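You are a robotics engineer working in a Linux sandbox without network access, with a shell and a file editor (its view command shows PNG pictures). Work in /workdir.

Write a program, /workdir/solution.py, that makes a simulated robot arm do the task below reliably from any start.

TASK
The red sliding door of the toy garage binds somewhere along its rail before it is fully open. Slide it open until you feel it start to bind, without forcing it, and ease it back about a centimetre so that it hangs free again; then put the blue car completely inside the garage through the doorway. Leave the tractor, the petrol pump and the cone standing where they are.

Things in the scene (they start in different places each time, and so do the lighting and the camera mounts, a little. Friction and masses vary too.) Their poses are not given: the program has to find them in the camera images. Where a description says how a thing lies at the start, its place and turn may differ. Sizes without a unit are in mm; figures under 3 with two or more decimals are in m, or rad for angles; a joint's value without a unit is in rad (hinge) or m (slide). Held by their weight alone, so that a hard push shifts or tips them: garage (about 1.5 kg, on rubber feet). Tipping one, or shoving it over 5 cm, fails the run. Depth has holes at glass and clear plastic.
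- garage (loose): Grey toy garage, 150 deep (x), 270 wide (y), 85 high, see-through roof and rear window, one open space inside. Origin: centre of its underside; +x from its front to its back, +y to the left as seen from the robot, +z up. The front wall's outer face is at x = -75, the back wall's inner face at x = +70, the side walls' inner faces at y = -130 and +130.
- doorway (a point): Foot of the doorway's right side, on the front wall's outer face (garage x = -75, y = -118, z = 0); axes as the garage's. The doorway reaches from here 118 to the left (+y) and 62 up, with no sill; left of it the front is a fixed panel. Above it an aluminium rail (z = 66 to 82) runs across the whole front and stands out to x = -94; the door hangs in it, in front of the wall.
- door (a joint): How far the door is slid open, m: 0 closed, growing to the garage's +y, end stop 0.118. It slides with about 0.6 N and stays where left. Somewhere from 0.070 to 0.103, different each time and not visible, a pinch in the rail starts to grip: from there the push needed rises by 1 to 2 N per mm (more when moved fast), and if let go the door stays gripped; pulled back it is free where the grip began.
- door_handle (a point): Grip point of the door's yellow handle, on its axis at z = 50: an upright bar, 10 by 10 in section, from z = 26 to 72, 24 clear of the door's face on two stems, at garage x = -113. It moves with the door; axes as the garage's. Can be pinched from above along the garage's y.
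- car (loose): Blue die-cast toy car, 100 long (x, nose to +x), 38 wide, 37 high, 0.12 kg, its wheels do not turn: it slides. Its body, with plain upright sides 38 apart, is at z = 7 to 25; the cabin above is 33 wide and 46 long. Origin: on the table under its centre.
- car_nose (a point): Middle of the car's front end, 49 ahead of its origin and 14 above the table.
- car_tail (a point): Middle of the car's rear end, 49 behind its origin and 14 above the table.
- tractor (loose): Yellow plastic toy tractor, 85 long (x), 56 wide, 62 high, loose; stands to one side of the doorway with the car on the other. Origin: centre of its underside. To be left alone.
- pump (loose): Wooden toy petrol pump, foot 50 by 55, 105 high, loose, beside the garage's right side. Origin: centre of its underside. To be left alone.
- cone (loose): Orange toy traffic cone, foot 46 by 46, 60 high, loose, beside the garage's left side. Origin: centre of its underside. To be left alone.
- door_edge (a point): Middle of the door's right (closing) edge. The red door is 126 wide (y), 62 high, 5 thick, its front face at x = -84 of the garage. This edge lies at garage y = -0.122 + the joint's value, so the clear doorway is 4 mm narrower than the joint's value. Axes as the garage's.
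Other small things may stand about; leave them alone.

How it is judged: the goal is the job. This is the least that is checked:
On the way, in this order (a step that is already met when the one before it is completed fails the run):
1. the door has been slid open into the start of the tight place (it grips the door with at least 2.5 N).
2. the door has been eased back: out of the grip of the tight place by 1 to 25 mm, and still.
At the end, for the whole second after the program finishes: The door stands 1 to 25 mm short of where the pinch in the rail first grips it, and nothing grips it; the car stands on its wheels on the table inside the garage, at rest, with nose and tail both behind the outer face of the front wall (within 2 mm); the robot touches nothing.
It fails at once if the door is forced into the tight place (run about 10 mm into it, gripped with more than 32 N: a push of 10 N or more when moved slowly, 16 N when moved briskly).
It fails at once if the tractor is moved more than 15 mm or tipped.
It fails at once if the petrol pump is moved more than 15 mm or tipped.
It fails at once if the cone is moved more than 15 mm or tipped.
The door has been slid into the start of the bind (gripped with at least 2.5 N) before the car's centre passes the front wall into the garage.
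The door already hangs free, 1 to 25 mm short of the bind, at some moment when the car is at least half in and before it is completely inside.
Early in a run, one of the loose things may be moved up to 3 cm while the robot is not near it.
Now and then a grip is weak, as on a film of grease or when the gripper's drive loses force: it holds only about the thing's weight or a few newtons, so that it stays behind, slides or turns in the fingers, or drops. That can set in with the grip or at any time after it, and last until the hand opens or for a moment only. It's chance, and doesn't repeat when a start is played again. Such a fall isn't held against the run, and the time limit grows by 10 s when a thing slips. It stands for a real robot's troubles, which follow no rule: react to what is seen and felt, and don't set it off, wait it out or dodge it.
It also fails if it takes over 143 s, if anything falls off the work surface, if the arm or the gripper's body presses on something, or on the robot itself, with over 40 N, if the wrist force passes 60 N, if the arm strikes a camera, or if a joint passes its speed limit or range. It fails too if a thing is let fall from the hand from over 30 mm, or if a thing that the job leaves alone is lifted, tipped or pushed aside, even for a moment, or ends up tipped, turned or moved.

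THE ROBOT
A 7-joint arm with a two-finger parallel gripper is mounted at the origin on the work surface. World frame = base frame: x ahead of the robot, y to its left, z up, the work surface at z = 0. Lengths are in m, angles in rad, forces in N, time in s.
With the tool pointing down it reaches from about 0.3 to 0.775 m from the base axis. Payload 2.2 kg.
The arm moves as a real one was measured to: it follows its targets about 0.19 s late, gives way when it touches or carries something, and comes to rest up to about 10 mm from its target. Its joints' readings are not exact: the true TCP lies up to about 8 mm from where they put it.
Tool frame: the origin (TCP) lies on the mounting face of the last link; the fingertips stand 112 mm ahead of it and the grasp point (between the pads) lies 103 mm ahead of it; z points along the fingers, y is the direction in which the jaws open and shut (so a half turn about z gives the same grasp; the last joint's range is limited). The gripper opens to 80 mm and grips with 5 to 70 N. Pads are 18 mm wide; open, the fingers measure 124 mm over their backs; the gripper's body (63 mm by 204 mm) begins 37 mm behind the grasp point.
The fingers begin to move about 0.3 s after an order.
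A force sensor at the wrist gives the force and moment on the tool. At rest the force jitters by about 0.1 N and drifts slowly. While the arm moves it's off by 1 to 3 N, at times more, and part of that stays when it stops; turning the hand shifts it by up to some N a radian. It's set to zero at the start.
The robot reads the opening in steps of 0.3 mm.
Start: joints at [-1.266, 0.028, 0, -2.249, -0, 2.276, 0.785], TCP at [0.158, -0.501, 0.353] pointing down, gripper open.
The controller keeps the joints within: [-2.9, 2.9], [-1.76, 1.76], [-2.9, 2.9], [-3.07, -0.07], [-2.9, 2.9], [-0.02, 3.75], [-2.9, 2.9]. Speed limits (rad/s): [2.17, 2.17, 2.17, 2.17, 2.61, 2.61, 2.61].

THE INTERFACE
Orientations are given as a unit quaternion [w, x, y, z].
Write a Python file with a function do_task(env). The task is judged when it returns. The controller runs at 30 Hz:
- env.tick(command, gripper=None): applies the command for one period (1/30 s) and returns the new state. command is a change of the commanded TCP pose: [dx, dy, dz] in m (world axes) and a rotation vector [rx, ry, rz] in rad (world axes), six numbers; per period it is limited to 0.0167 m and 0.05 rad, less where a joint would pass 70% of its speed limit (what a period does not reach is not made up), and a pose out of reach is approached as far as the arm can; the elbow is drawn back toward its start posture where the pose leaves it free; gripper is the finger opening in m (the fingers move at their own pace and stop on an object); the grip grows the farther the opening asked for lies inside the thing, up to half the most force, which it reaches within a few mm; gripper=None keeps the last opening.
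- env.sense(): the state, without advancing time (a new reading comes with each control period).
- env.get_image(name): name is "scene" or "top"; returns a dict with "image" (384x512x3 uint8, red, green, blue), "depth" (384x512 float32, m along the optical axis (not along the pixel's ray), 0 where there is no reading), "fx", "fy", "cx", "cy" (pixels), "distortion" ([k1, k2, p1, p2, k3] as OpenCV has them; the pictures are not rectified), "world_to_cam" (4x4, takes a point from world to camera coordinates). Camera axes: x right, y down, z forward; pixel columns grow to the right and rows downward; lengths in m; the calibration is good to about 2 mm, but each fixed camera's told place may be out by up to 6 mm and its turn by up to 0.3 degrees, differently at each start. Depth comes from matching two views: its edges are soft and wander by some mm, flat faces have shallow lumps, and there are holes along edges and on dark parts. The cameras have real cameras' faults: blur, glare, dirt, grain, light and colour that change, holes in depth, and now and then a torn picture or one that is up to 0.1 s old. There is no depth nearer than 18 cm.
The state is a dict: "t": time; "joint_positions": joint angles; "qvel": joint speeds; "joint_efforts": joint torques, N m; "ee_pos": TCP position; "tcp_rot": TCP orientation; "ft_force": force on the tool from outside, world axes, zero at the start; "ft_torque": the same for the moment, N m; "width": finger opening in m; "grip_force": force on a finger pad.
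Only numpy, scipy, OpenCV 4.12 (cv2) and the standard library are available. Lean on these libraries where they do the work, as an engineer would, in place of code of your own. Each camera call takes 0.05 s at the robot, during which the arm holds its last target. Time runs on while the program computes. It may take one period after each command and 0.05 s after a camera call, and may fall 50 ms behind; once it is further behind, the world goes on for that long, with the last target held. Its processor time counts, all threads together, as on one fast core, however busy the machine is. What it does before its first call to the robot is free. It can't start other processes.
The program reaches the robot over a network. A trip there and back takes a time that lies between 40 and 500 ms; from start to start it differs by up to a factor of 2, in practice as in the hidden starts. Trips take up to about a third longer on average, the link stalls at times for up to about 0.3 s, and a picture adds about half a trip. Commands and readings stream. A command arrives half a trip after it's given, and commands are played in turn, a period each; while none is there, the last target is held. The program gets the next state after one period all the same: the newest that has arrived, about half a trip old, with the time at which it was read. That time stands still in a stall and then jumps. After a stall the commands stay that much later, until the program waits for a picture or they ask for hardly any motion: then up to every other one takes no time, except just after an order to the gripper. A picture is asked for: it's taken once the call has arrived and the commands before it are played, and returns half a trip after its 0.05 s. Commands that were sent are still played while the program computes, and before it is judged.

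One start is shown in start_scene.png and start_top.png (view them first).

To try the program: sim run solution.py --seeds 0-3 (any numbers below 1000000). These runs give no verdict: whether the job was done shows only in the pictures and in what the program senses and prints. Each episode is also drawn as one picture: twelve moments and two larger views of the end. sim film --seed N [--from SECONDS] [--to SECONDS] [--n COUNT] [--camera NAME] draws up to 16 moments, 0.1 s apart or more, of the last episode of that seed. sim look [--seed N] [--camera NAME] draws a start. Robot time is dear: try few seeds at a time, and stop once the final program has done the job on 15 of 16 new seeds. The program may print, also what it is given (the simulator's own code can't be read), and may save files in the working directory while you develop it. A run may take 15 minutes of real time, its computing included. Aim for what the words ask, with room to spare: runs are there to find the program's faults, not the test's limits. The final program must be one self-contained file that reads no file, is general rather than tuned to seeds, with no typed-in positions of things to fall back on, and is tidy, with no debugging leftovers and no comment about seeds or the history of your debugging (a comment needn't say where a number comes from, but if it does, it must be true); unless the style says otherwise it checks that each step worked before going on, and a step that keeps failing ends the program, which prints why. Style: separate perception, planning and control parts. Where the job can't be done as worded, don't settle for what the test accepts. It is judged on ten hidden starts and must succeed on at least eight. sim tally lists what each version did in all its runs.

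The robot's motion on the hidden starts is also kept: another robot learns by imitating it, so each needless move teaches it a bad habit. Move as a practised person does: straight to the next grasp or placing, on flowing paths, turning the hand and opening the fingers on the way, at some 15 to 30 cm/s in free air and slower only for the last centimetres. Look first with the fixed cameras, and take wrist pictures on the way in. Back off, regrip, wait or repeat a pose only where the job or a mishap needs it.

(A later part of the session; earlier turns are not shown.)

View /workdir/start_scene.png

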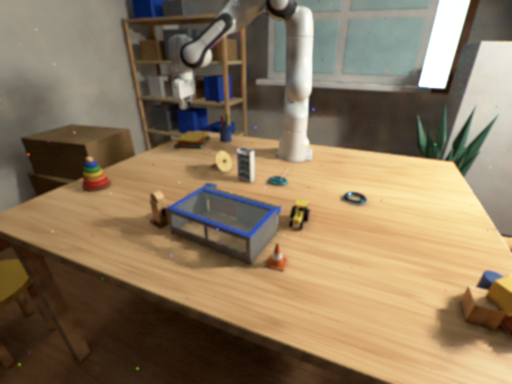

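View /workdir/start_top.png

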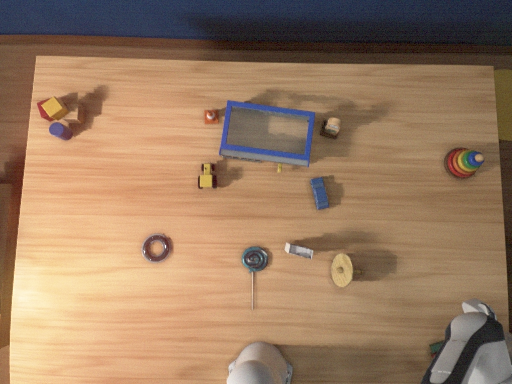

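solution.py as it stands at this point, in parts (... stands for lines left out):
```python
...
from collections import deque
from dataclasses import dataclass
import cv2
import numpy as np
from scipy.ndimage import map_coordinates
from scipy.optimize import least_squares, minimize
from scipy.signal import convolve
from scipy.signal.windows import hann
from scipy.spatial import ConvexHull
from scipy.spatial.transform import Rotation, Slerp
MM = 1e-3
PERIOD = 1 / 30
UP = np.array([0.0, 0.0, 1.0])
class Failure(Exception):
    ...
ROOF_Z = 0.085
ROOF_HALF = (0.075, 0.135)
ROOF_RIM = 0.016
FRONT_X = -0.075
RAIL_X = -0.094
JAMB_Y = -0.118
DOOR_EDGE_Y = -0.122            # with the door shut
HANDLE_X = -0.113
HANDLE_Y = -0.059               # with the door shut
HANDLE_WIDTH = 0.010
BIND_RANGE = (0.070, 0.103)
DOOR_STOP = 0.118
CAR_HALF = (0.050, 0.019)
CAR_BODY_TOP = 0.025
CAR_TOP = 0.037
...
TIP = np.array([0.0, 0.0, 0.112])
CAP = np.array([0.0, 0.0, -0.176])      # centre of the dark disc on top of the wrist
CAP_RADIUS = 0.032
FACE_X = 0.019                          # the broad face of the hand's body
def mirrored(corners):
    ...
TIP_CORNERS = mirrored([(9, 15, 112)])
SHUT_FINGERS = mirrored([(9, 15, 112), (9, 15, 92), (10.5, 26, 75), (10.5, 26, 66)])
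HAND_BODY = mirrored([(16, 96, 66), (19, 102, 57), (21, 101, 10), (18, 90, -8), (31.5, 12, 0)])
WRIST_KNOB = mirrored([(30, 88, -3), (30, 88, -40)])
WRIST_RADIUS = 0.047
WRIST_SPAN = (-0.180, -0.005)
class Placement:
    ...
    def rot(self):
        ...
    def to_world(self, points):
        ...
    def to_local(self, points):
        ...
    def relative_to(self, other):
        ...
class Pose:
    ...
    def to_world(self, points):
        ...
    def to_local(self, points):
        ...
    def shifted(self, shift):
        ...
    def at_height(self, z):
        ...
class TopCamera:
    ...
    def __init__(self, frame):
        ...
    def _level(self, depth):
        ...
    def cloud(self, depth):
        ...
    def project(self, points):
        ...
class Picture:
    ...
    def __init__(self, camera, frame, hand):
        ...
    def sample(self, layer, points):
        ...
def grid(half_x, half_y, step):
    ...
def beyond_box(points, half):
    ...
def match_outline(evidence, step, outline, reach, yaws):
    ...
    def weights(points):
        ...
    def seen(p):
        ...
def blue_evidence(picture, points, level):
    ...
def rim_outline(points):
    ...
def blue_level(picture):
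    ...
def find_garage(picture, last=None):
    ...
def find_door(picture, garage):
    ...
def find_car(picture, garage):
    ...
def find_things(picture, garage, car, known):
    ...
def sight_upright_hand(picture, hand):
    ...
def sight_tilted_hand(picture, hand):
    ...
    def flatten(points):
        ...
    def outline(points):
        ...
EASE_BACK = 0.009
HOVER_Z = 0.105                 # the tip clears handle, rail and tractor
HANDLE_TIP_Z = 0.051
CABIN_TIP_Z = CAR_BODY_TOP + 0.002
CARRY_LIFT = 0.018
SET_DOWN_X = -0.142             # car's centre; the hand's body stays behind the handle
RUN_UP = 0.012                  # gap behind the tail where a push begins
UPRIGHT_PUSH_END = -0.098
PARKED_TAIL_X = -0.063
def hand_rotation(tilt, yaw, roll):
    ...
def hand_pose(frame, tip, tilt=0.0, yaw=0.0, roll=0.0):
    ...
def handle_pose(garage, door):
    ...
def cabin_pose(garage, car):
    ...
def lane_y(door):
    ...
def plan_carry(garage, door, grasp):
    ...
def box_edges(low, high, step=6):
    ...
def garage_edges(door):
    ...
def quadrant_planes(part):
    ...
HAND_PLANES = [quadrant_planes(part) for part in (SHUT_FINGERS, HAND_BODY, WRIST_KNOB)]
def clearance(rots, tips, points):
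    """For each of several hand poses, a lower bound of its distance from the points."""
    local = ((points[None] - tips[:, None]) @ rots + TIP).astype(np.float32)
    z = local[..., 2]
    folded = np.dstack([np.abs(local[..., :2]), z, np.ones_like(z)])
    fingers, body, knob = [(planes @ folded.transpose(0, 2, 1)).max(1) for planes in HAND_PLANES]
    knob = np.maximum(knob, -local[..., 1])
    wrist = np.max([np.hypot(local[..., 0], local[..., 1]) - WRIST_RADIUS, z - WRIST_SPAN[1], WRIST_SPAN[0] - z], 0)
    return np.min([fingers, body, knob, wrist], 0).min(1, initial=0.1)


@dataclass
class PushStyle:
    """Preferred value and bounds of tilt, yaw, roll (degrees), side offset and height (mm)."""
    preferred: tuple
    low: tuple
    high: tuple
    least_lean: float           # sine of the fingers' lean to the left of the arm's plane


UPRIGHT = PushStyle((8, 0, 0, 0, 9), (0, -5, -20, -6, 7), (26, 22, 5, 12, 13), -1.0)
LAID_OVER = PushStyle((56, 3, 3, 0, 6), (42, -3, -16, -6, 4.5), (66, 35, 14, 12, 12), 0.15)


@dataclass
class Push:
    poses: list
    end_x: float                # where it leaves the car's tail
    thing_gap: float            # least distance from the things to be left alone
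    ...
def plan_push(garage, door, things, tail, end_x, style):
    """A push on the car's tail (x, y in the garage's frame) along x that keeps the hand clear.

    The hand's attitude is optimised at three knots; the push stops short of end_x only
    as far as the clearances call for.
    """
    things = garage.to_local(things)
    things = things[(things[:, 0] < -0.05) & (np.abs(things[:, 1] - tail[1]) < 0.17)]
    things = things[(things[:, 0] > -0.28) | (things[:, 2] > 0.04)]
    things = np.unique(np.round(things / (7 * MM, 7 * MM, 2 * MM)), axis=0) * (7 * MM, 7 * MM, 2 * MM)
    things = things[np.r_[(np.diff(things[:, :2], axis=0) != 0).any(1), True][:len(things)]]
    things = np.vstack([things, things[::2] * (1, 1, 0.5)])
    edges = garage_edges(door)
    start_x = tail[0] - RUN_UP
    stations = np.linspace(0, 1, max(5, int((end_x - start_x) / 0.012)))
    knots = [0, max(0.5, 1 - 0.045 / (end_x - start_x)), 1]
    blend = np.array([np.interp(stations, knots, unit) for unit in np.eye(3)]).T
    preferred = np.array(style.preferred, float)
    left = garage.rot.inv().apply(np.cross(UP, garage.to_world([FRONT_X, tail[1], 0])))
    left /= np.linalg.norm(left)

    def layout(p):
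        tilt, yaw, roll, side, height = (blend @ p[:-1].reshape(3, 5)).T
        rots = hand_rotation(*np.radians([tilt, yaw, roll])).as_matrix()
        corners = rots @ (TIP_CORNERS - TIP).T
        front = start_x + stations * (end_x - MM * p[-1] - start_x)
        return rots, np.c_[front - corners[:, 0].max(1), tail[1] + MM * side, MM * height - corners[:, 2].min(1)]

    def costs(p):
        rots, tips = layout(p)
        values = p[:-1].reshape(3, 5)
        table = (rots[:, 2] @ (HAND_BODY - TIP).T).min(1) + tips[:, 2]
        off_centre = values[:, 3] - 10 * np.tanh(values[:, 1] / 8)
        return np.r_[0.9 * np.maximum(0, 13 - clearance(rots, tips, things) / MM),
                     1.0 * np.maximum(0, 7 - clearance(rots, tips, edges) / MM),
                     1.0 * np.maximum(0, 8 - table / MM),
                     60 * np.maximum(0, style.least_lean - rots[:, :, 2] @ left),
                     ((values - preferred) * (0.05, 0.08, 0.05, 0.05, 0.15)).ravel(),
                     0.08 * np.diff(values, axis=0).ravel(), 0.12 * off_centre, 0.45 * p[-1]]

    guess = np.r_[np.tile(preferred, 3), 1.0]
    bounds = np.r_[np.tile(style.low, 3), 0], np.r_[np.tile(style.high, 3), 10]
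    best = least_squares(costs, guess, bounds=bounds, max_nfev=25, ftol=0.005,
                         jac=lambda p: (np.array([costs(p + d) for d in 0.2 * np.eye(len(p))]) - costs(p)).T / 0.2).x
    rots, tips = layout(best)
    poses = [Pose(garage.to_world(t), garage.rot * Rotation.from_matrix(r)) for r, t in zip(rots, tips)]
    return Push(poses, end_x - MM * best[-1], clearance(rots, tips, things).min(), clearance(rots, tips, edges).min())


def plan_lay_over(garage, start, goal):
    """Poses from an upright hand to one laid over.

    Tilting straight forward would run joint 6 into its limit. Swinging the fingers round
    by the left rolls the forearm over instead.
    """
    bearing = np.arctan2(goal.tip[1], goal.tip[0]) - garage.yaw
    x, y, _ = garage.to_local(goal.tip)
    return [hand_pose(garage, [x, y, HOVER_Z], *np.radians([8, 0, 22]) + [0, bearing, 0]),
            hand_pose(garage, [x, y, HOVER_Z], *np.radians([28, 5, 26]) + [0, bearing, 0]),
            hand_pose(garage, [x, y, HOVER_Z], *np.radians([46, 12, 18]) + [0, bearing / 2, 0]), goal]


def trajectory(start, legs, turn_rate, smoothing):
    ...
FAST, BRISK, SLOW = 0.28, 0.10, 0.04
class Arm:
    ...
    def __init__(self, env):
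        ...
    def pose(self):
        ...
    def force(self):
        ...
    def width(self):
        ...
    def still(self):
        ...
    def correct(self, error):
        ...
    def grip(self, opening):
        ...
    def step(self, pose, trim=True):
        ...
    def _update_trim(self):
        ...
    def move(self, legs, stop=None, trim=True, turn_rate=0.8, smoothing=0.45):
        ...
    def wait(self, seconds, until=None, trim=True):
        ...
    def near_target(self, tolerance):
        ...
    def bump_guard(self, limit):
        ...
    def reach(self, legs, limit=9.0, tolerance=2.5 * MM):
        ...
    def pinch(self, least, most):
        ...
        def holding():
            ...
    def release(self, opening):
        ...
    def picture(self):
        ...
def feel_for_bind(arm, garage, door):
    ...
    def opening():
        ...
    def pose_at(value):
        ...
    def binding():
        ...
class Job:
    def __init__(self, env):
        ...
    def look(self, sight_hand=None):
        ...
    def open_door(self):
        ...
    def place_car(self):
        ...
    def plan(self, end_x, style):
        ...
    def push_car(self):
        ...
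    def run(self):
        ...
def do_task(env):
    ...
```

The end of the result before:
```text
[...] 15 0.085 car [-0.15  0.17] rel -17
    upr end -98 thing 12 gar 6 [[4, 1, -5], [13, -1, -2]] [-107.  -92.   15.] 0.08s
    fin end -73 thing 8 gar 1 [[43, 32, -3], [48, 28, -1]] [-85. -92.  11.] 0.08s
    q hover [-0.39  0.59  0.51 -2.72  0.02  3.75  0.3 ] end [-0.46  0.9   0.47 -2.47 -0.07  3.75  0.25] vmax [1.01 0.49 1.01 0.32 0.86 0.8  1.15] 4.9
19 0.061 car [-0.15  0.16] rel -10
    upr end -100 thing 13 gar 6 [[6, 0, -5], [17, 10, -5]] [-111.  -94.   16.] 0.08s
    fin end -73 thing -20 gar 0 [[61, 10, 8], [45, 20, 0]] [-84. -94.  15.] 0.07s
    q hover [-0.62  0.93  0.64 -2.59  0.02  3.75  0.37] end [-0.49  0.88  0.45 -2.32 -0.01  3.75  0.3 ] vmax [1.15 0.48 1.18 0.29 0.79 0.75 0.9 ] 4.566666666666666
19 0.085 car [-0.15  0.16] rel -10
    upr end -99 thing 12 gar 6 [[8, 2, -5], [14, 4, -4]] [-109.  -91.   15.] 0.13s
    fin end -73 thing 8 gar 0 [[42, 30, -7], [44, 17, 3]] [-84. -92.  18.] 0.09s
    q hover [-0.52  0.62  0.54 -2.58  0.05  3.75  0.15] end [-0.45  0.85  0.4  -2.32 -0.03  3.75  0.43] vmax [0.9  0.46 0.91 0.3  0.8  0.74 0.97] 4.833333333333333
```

```bash
cd /workdir; python3 - <<'E'
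s=open('solution.py').read()
s=s.replace('''    guess = np.r_[np.tile(preferred, 3), 1.0]
''','''    guess = min((np.r_[np.linspace(first, last, 3).ravel(), 1.0 + 5 * k] for k, (first, last) in enumerate(style.guesses)),
                key=lambda p: np.sum(costs(p) ** 2))
''')
s=s.replace('''    least_lean: float ''','''    guesses: tuple              # (first, last) values to start the search from
    least_lean: float ''')
s=s.replace('''(26, 22, 5, 12, 13), -1.0)''','''(26, 22, 5, 12, 13),
                    (((6, 0, -6, 0, 9), (17, 6, -4, 0, 9)),), -1.0)''')
s=s.replace('''(66, 35, 14, 12, 12), 0.15)''','''(66, 35, 14, 12, 12),
                      (((56, 8, 4, 5, 6), (58, 12, 2, 5, 6)), ((43, 20, -10, 4, 9), (48, 14, -4, 2, 7))), 0.15)''')
s=s.replace('''    return [hand_pose(garage, [x, y, HOVER_Z], *np.radians([8, 0, 22])''','''    return [hand_pose(garage, [x, y, HOVER_Z], *np.radians([-3, 0, 8]) + [0, bearing, 0]),
            hand_pose(garage, [x, y, HOVER_Z], *np.radians([8, 0, 22])''')
open('solution.py','w').write(s)
E
OMP_NUM_THREADS=1 OPENBLAS_NUM_THREADS=1 python3 tq.py 1 3 5 6 8 9 10 14 15 19 | grep -v -e direct -e upr
```

```text
1 0.061 car [-0.15 -0.19] rel 0
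    q hover [ 0.12  0.14  0.02 -2.86  2.88  2.29 -2.2 ] end [ 0.13  0.57 -0.   -2.31  2.74  2.36 -2.18] vmax [0.16 0.5  0.16 0.27 1.12 0.48 1.09] 4.7
1 0.085 car [-0.15 -0.19] rel 0
    q hover [ 0.13  0.13  0.02 -2.85  2.89  2.31 -2.2 ] end [ 0.16  0.57  0.01 -2.3   2.88  2.4  -2.2 ] vmax [0.16 0.5  0.16 0.27 1.12 0.45 1.09] 4.666666666666667
3 0.061 car [-0.16 -0.2 ] rel 14
    q hover [-0.61  0.13 -0.07 -2.87  2.43  2.25 -2.18] end [-0.56  0.56  0.02 -2.35  2.4   2.3  -2.13] vmax [0.12 0.51 0.07 0.26 1.12 0.4  1.09] 4.8
3 0.085 car [-0.16 -0.2 ] rel 14
    q hover [-0.59  0.12 -0.06 -2.87  2.5   2.28 -2.17] end [-0.51  0.54  0.03 -2.35  2.63  2.39 -2.14] vmax [0.12 0.51 0.07 0.26 1.12 0.38 1.09] 4.766666666666667
5 0.061 car [-0.16  0.17] rel 16
    fin end -70 thing 10 gar 2 [[43, 19, -10], [48, 11, -4]] [-79. -89.  14.] 0.07s
    q hover [-0.53  0.44  0.25 -2.23  2.23  2.82 -2.14] end [-0.38  0.69  0.11 -1.99  2.37  2.73 -2.09] vmax [0.37 0.45 0.45 0.29 1.21 0.48 1.33] 6.066666666666666
5 0.085 car [-0.16  0.17] rel 16
    fin end -70 thing 13 gar 5 [[44, 17, -9], [50, 6, -5]] [-77. -87.  14.] 0.17s
    q hover [-0.28  0.42  0.01 -2.25  2.25  2.75 -2.05] end [-0.23  0.68 -0.02 -2.01  2.57  2.68 -2.14] vmax [0.32 0.45 0.29 0.29 1.06 0.46 1.08] 5.733333333333333
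6 0.061 car [-0.16  0.16] rel -5
    fin end -70 thing 11 gar 4 [[43, 22, -5], [45, 13, 4]] [-80. -94.  12.] 0.10s
    q hover [ 0.15  0.39 -0.12 -2.28  2.68  2.83 -2.11] end [-0.01  0.65 -0.01 -2.03  2.69  2.8  -1.97] vmax [0.41 0.45 0.4  0.3  1.09 0.68 1.17] 5.266666666666667
6 0.085 car [-0.16  0.16] rel -5
    fin end -71 thing 11 gar 4 [[43, 22, -4], [45, 13, 4]] [-80. -90.  12.] 0.07s
    q hover [-0.08  0.39  0.11 -2.26  2.76  2.87 -2.25] end [-0.11  0.66  0.09 -2.02  2.74  2.82 -2.08] vmax [0.46 0.47 0.5  0.28 1.47 0.67 1.55] 5.0
8 0.061 car [-0.16  0.15] rel 16
    fin end -71 thing 11 gar 2 [[43, 24, -13], [51, 11, -10]] [-79. -89.  17.] 0.07s
    q hover [-0.43  0.43  0.23 -2.23  2.19  2.81 -2.2 ] end [-0.25  0.67  0.06 -2.01  2.55  2.67 -2.3 ] vmax [0.36 0.46 0.44 0.3  1.21 0.49 1.32] 6.3
8 0.085 car [-0.16  0.15] rel 16
    fin end -70 thing 11 gar 4 [[43, 24, -12], [52, 7, -11]] [-77. -85.  18.] 0.07s
    q hover [-0.25  0.42  0.05 -2.25  2.16  2.75 -2.11] end [-0.14  0.67 -0.04 -2.03  2.68  2.63 -2.32] vmax [0.31 0.46 0.33 0.29 1.1  0.47 1.12] 6.1
9 0.061 car [-0.16  0.16] rel 10
    fin end -70 thing 10 gar 2 [[43, 21, -11], [48, 11, -4]] [-79. -88.  15.] 0.07s
    q hover [-0.09  0.25  0.01 -2.53  2.53  2.7  -2.33] end [-0.1   0.52  0.02 -2.31  2.68  2.6  -2.28] vmax [0.22 0.55 0.2  0.3  1.13 0.6  1.11] 5.9
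9 0.085 car [-0.16  0.16] rel 10
    fin end -71 thing 11 gar 4 [[43, 15, -12], [44, 6, -3]] [-79. -88.  12.] 0.09s
    q hover [-0.08  0.25  0.02 -2.52  2.74  2.73 -2.45] end [-0.11  0.53  0.04 -2.26  2.8   2.71 -2.31] vmax [0.3  0.54 0.31 0.3  1.17 0.61 1.14] 5.733333333333333
10 0.061 car [-0.15  0.16] rel 10
    fin end -71 thing 10 gar 2 [[43, 22, -12], [47, 10, -8]] [-80. -90.  14.] 0.15s
    q hover [-0.36  0.4   0.03 -2.27  2.4   2.79 -2.22] end [-0.3   0.66 -0.02 -2.02  2.67  2.75 -2.25] vmax [0.3  0.48 0.28 0.3  1.15 0.57 1.17] 6.033333333333333
10 0.085 car [-0.15  0.16] rel 10
    fin end -71 thing 11 gar 3 [[43, 21, -11], [49, 6, -7]] [-78. -87.  16.] 0.07s
    q hover [-0.28  0.39 -0.04 -2.28  2.43  2.78 -2.19] end [-0.25  0.66 -0.06 -2.04  2.79  2.7  -2.27] vmax [0.32 0.46 0.31 0.29 1.08 0.55 1.1 ] 5.633333333333334
14 0.061 car [-0.15  0.15] rel 13
    fin end -70 thing 10 gar 2 [[43, 22, -12], [50, 10, -8]] [-79. -89.  15.] 0.07s
    q hover [-0.22  0.3   0.1  -2.44  2.41  2.73 -2.31] end [-0.15  0.57  0.03 -2.23  2.67  2.58 -2.36] vmax [0.3  0.52 0.32 0.3  1.22 0.56 1.21] 6.1
14 0.085 car [-0.15  0.15] rel 13
    fin end -69 thing 11 gar 3 [[43, 20, -12], [49, 5, -8]] [-76. -88.  15.] 0.07s
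    q hover [-0.25  0.3   0.15 -2.43  2.51  2.75 -2.37] end [-0.12  0.57  0.03 -2.22  2.85  2.63 -2.43] vmax [0.37 0.48 0.37 0.28 1.28 0.52 1.28] 5.733333333333333
15 0.061 car [-0.15  0.17] rel -17
    fin end -72 thing 9 gar 1 [[42, 32, -3], [47, 28, 0]] [-85. -95.  12.] 0.05s
    q hover [ 0.47  0.3  -0.26 -2.44  2.78  2.79 -2.12] end [ 0.24  0.55 -0.13 -2.27  2.78  2.62 -2.12] vmax [0.98 0.39 0.96 0.31 1.11 0.6  1.04] 5.433333333333334
15 0.085 car [-0.15  0.17] rel -17
    fin end -73 thing 8 gar 1 [[45, 33, -5], [47, 27, 0]] [-85. -92.  12.] 0.09s
    q hover [ 0.37  0.29 -0.18 -2.46  2.86  2.74 -2.24] end [ 0.18  0.55 -0.08 -2.27  2.81  2.63 -2.16] vmax [0.76 0.44 0.75 0.28 1.15 0.6  1.08] 5.366666666666666
19 0.061 car [-0.15  0.16] rel -10
    fin end -73 thing 9 gar 0 [[42, 33, -9], [43, 18, 3]] [-84. -95.  17.] 0.06s
    q hover [ 0.2   0.39 -0.13 -2.28  2.69  2.84 -2.22] end [ 0.02  0.63 -0.   -2.04  2.73  2.84 -2.01] vmax [0.59 0.43 0.5  0.29 1.19 0.61 1.19] 5.633333333333334
19 0.085 car [-0.15  0.16] rel -10
    fin end -73 thing 8 gar 0 [[42, 32, -8], [44, 18, 2]] [-84. -92.  16.] 0.08s
    q hover [-0.62  0.66  0.64 -2.58  0.11  3.75  0.02] end [-0.46  0.86  0.42 -2.32 -0.02  3.75  0.39] vmax [0.69 0.51 0.78 0.35 1.1  0.79 1.14] 5.466666666666667
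```

```bash
cd /workdir; sed -i 's/\[8, 0, 22\]/[5, 0, 26]/; s/\[28, 5, 26\]/[27, 5, 29]/; s/\[46, 12, 18\]/[45, 12, 19]/; s/\[-3, 0, 8\]/[-4, 0, 10]/' solution.py
cat > wrap.txt <<'E'


# ---- development logging
import pickle as _pk, time as _time, traceback as _tb
np.set_printoptions(precision=4, suppress=True, linewidth=200)
_LOG={'steps':[],'pics':[],'marks':[]}
_step=Arm.step
def _s(self,pose,trim=True):
    _step(self,pose,trim);p=self.pose
    _LOG['steps'].append(dict(self.state,target=pose.tip,trot=pose.rot.as_quat(),tip=p.tip,rot=p.rot.as_quat(),trim=self._trim.copy()))
Arm.step=_s
_pic=Arm.picture
def _p(self):
    f=_pic(self);_LOG['pics'].append((f,self.state,self.offset.copy(),len(_LOG['steps'])));return f
Arm.picture=_p
_init=Job.__init__
def _i(self,env): _init(self,env);_LOG['job']=self
Job.__init__=_i
_do=do_task
def do_task(env):
    try: _do(env)
    except Exception: print(_tb.format_exc())
    j=_LOG.pop('job');_LOG['garage']=j.garage and (j.garage.xy,j.garage.yaw);_LOG['things']=j.things;_LOG['door']=(j.door,j.bind)
    n='/workdir/data/r_%d.pkl'%(_time.time()*1000%1e9);_pk.dump(_LOG,open(n,'wb'));print(n)
E
cat > go.sh <<'E'
cat solution.py wrap.txt > dev.py; sim run dev.py --seeds $1
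E
sh go.sh 0; sh go.sh 8
```

```text
seed 0: ran (44.33 s, 0.4 s of it while the program computed)
  peaks (forces smoothed over 0.04 s; joint_speed as a share of its limit): {'wrist_N': 9.7, 'joint_speed': 0.67}
  printed:
    look Placement(xy=array([0.6708, 0.0717]), yaw=np.float64(-0.19687505903363017)) [0. 0. 0.]
    car (Placement(xy=array([-0.1543, -0.1885]), yaw=np.float64(0.3004618336024889)), np.float32(0.9851613)) door 0.019936656934712527
    look Placement(xy=array([0.6709, 0.0718]), yaw=np.float64(-0.1965774135318852)) [ 0.0056 -0.0033  0.0058]
    car (Placement(xy=array([-0.1545, -0.1888]), yaw=np.float64(0.2914443028015965)), np.float32(0.98238444)) door None
    bind 0.10133428272667366 now 0.10286899459954871
    look Placement(xy=array([0.6709, 0.0718]), yaw=np.float64(-0.19887132403688437)) [0. 0. 0.]
    car (Placement(xy=array([-0.1542, -0.1889]), yaw=np.float64(0.30395076126317866)), np.float32(0.9819917)) door None
    width 0.037522
    plan [-0.192 -0.086  0.   ] -0.06333001185544594 0.1 0.0069351736 [array([ 16.,   9., -54.]), array([ 16.,   9., -56.])]
    look Placement(xy=array([0.6709, 0.0718]), yaw=np.float64(-0.19731283417161255)) [ 0.0004  0.0062 -0.0104]
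    car (Placement(xy=array([-0.144 , -0.0836]), yaw=np.float64(-0.0362653939484181)), np.float32(0.9224329)) door 0.09869351693536513
    plan [-0.1939 -0.0817  0.    ] -0.06338141524317303 0.1 0.006934313 [array([ 16.,   9., -54.]), array([ 17.,   8., -57.])]
    Stopped: the hand met something
    /workdir/data/r_214677991.pkl
seed 0 drawn, picture: /workdir/pics/film_23_0.png
1 run
seed 8: ran (34.25 s, 0.42 s of it while the program computed)
  peaks (forces smoothed over 0.04 s; joint_speed as a share of its limit): {'wrist_N': 18.4, 'joint_speed': 0.31}
  printed:
    look Placement(xy=array([0.5983, 0.0685]), yaw=np.float64(0.11207860106713745)) [0. 0. 0.]
    car (Placement(xy=array([-0.162,  0.158]), yaw=np.float64(-0.0021561910457492672)), np.float32(0.9476931)) door 0.02265304566005397
    look Placement(xy=array([0.5989, 0.0685]), yaw=np.float64(0.11257948951134018)) [ 0.0009 -0.0044  0.0045]
    car (Placement(xy=array([-0.1636,  0.1587]), yaw=np.float64(-0.03450884909746055)), np.float32(0.93262744)) door None
    bind 0.08680611559583457 now 0.08281183243739303
    look Placement(xy=array([0.5983, 0.0695]), yaw=np.float64(0.1077322878200691)) [0. 0. 0.]
    car None door None
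    width 0.037265
    plan [-0.192 -0.086  0.   ] -0.0713707759016905 0.0071642026 0.0035567135 [array([ 28., -14., -42.]), array([  9.,  -9., -51.])]
    plan [-0.192 -0.086  0.   ] -0.0986875103288133 0.012424782 0.0060011074 [array([ 0., -7., -7.]), array([  9.,  -9., -18.])]
    Stopped: the hand met something
    /workdir/data/r_214722007.pkl
seed 8 drawn, picture: /workdir/pics/film_24_8.png
1 run
```

```bash
cd /workdir; python3 -c "import matplotlib" ; cat > pl.py <<'E'
import pickle,sys,numpy as np,cv2
from scipy.spatial.transform import Rotation as Ro
def load(f):
    L=pickle.load(open(f,'rb'));S=L['steps'];xy,yaw=L['garage'];R=Ro.from_euler('z',-yaw);g=np.r_[xy,0]
    A=lambda k:np.array([s[k] for s in S])
    return L,dict(t=A('t'),tg=R.apply(A('target')-g)*1e3,tip=R.apply(A('tip')-g)*1e3,F=R.apply(A('ft_force')),w=A('width')*1e3,gf=A('grip_force'),q=A('joint_positions'),trim=R.apply(A('trim')[:,:3])*1e3,
      re=np.degrees(R.apply((Ro.from_quat(A('rot'))*Ro.from_quat(A('trot')).inv()).as_rotvec())),qv=A('qvel'),tau=A('joint_efforts'))
if __name__=='__main__':
    import matplotlib;matplotlib.use('agg');import matplotlib.pyplot as P
    L,D=load(sys.argv[1]);a,b=(float(sys.argv[2]),float(sys.argv[3])) if len(sys.argv)>2 else (4,999);m=(D['t']>a)&(D['t']<b);t=np.arange(m.sum())/30+D['t'][m][0]
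    f,ax=P.subplots(7,1,figsize=(18,16),sharex=True)
    for k in range(3): ax[k].plot(t,D['tg'][m,k],t,D['tip'][m,k])
    ax[3].plot(t,D['F'][m]);ax[4].plot(t,D['w'][m],t,D['gf'][m]);ax[5].plot(t,D['trim'][m]);ax[6].plot(t,D['re'][m]);ax[6].set_ylim(-4,4)
    for x,n in zip(ax,'x y z F w trim roterr'.split()):x.grid();x.set_ylabel(n)
    P.tight_layout();P.savefig(sys.argv[4] if len(sys.argv)>4 else 'v.png',dpi=100)
E
python3 pl.py data/r_214677991.pkl 4 99 v.png; python3 pl.py data/r_214722007.pkl 4 99 v2.png
```

View /workdir/v.png

View /workdir/v2.png

View /workdir/pics/film_23_0.png

```text
Traceback (most recent call last):
  File "<string>", line 1, in <module>
    import matplotlib
ModuleNotFoundError: No module named 'matplotlib'
Traceback (most recent call last):
  File "/workdir/pl.py", line 9, in <module>
    import matplotlib;matplotlib.use('agg');import matplotlib.pyplot as P
    ^^^^^^^^^^^^^^^^^
ModuleNotFoundError: No module named 'matplotlib'
Traceback (most recent call last):
  File "/workdir/pl.py", line 9, in <module>
    import matplotlib;matplotlib.use('agg');import matplotlib.pyplot as P
    ^^^^^^^^^^^^^^^^^
ModuleNotFoundError: No module named 'matplotlib'
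```

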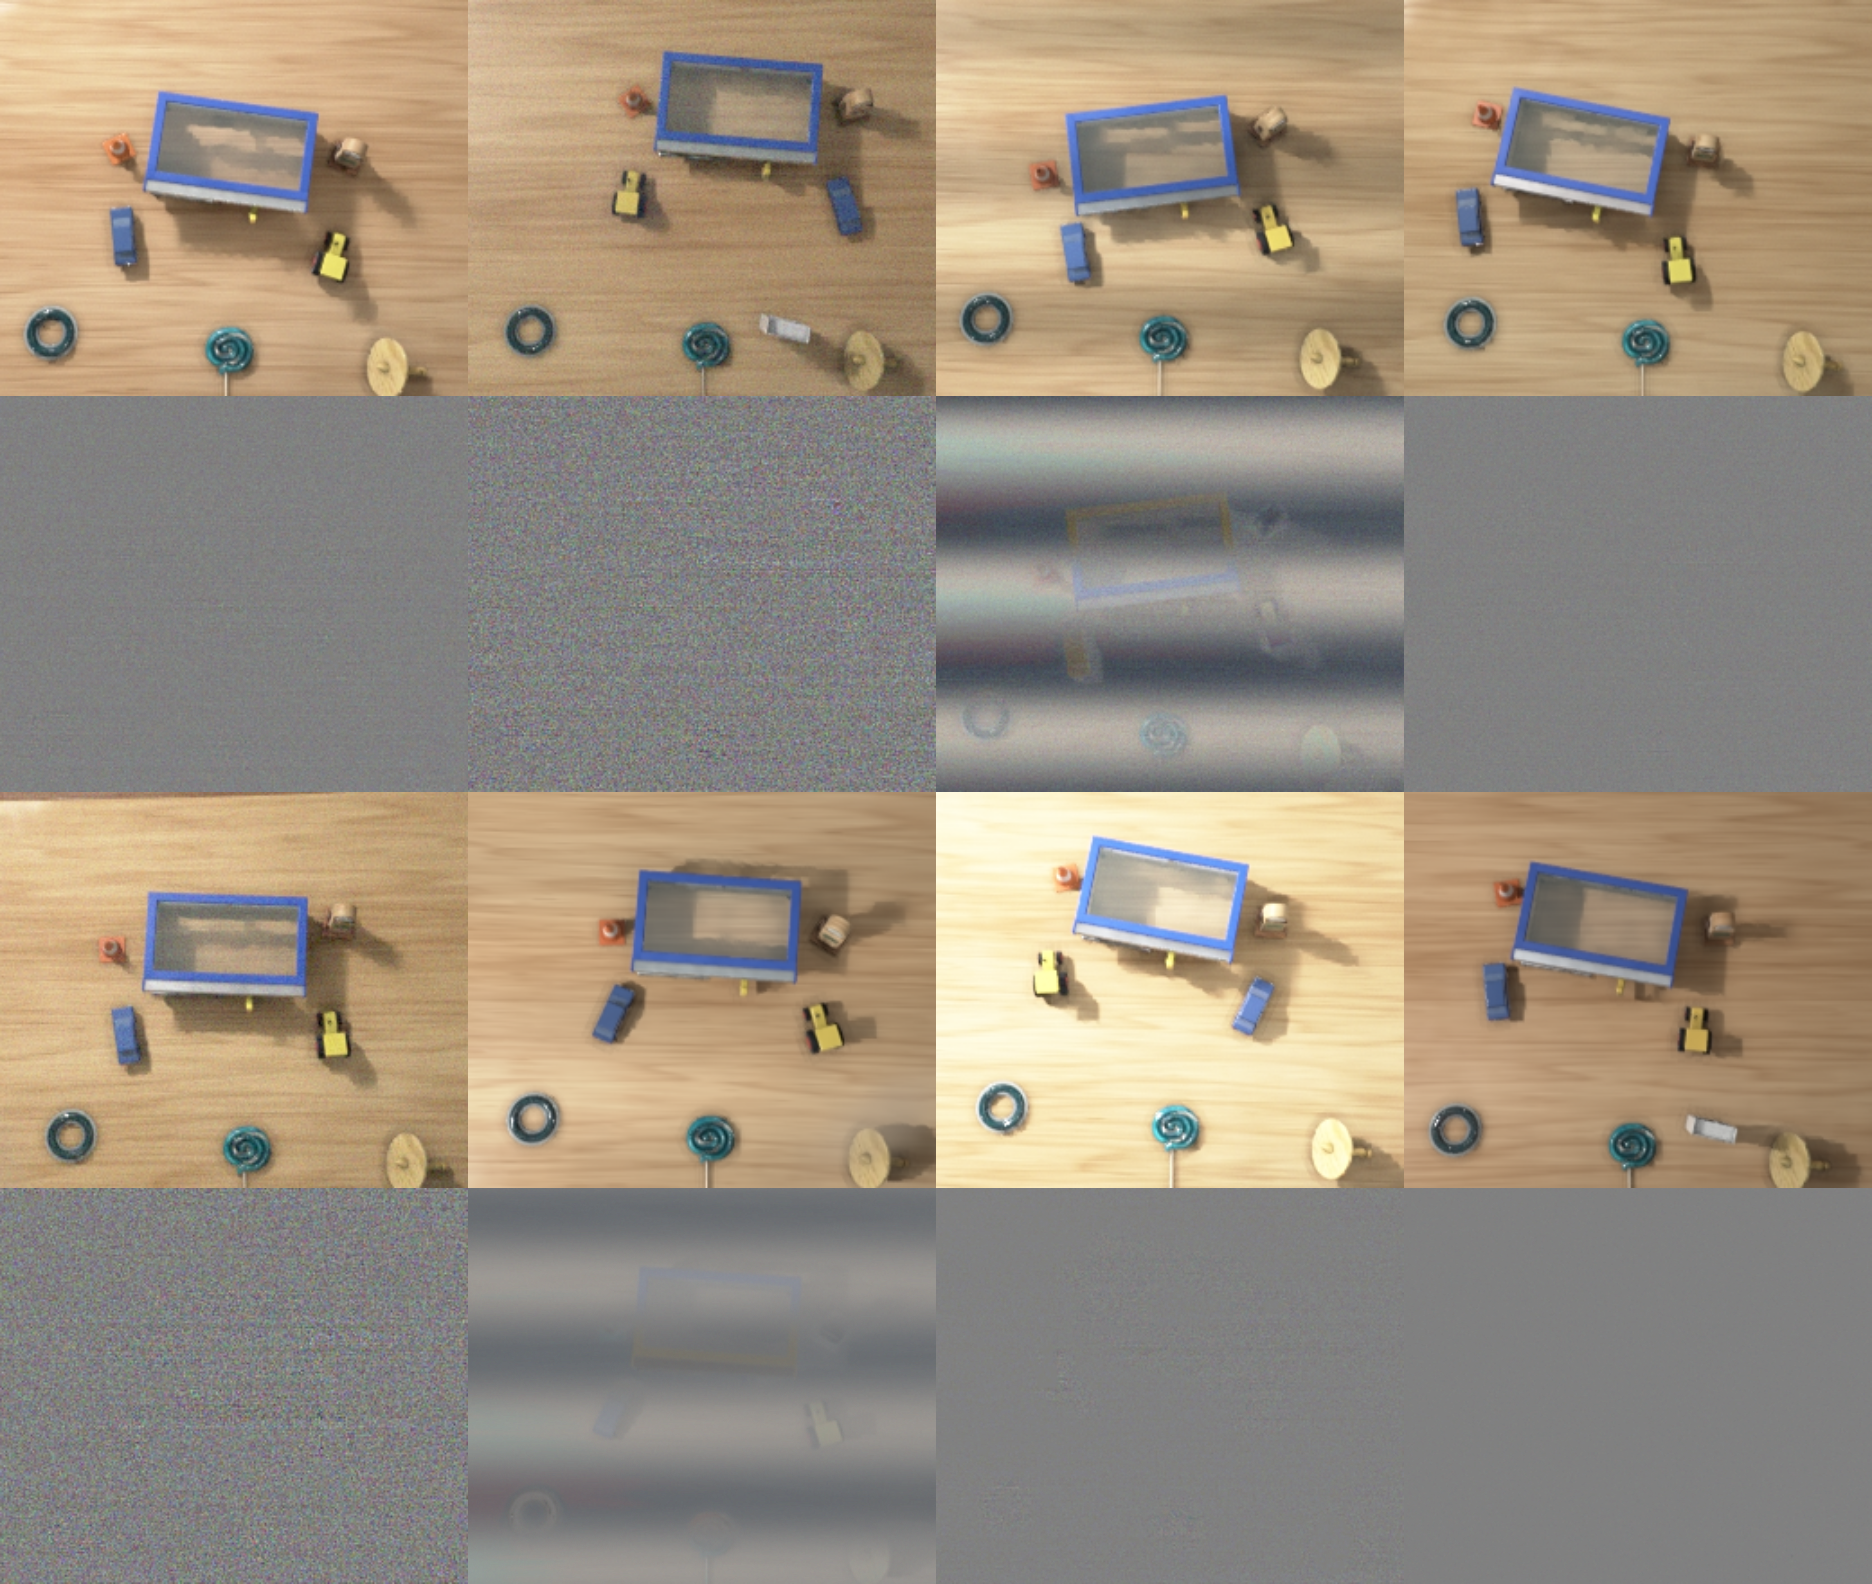

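```text
The path /workdir/v2.png does not exist. Please provide a valid path.
```

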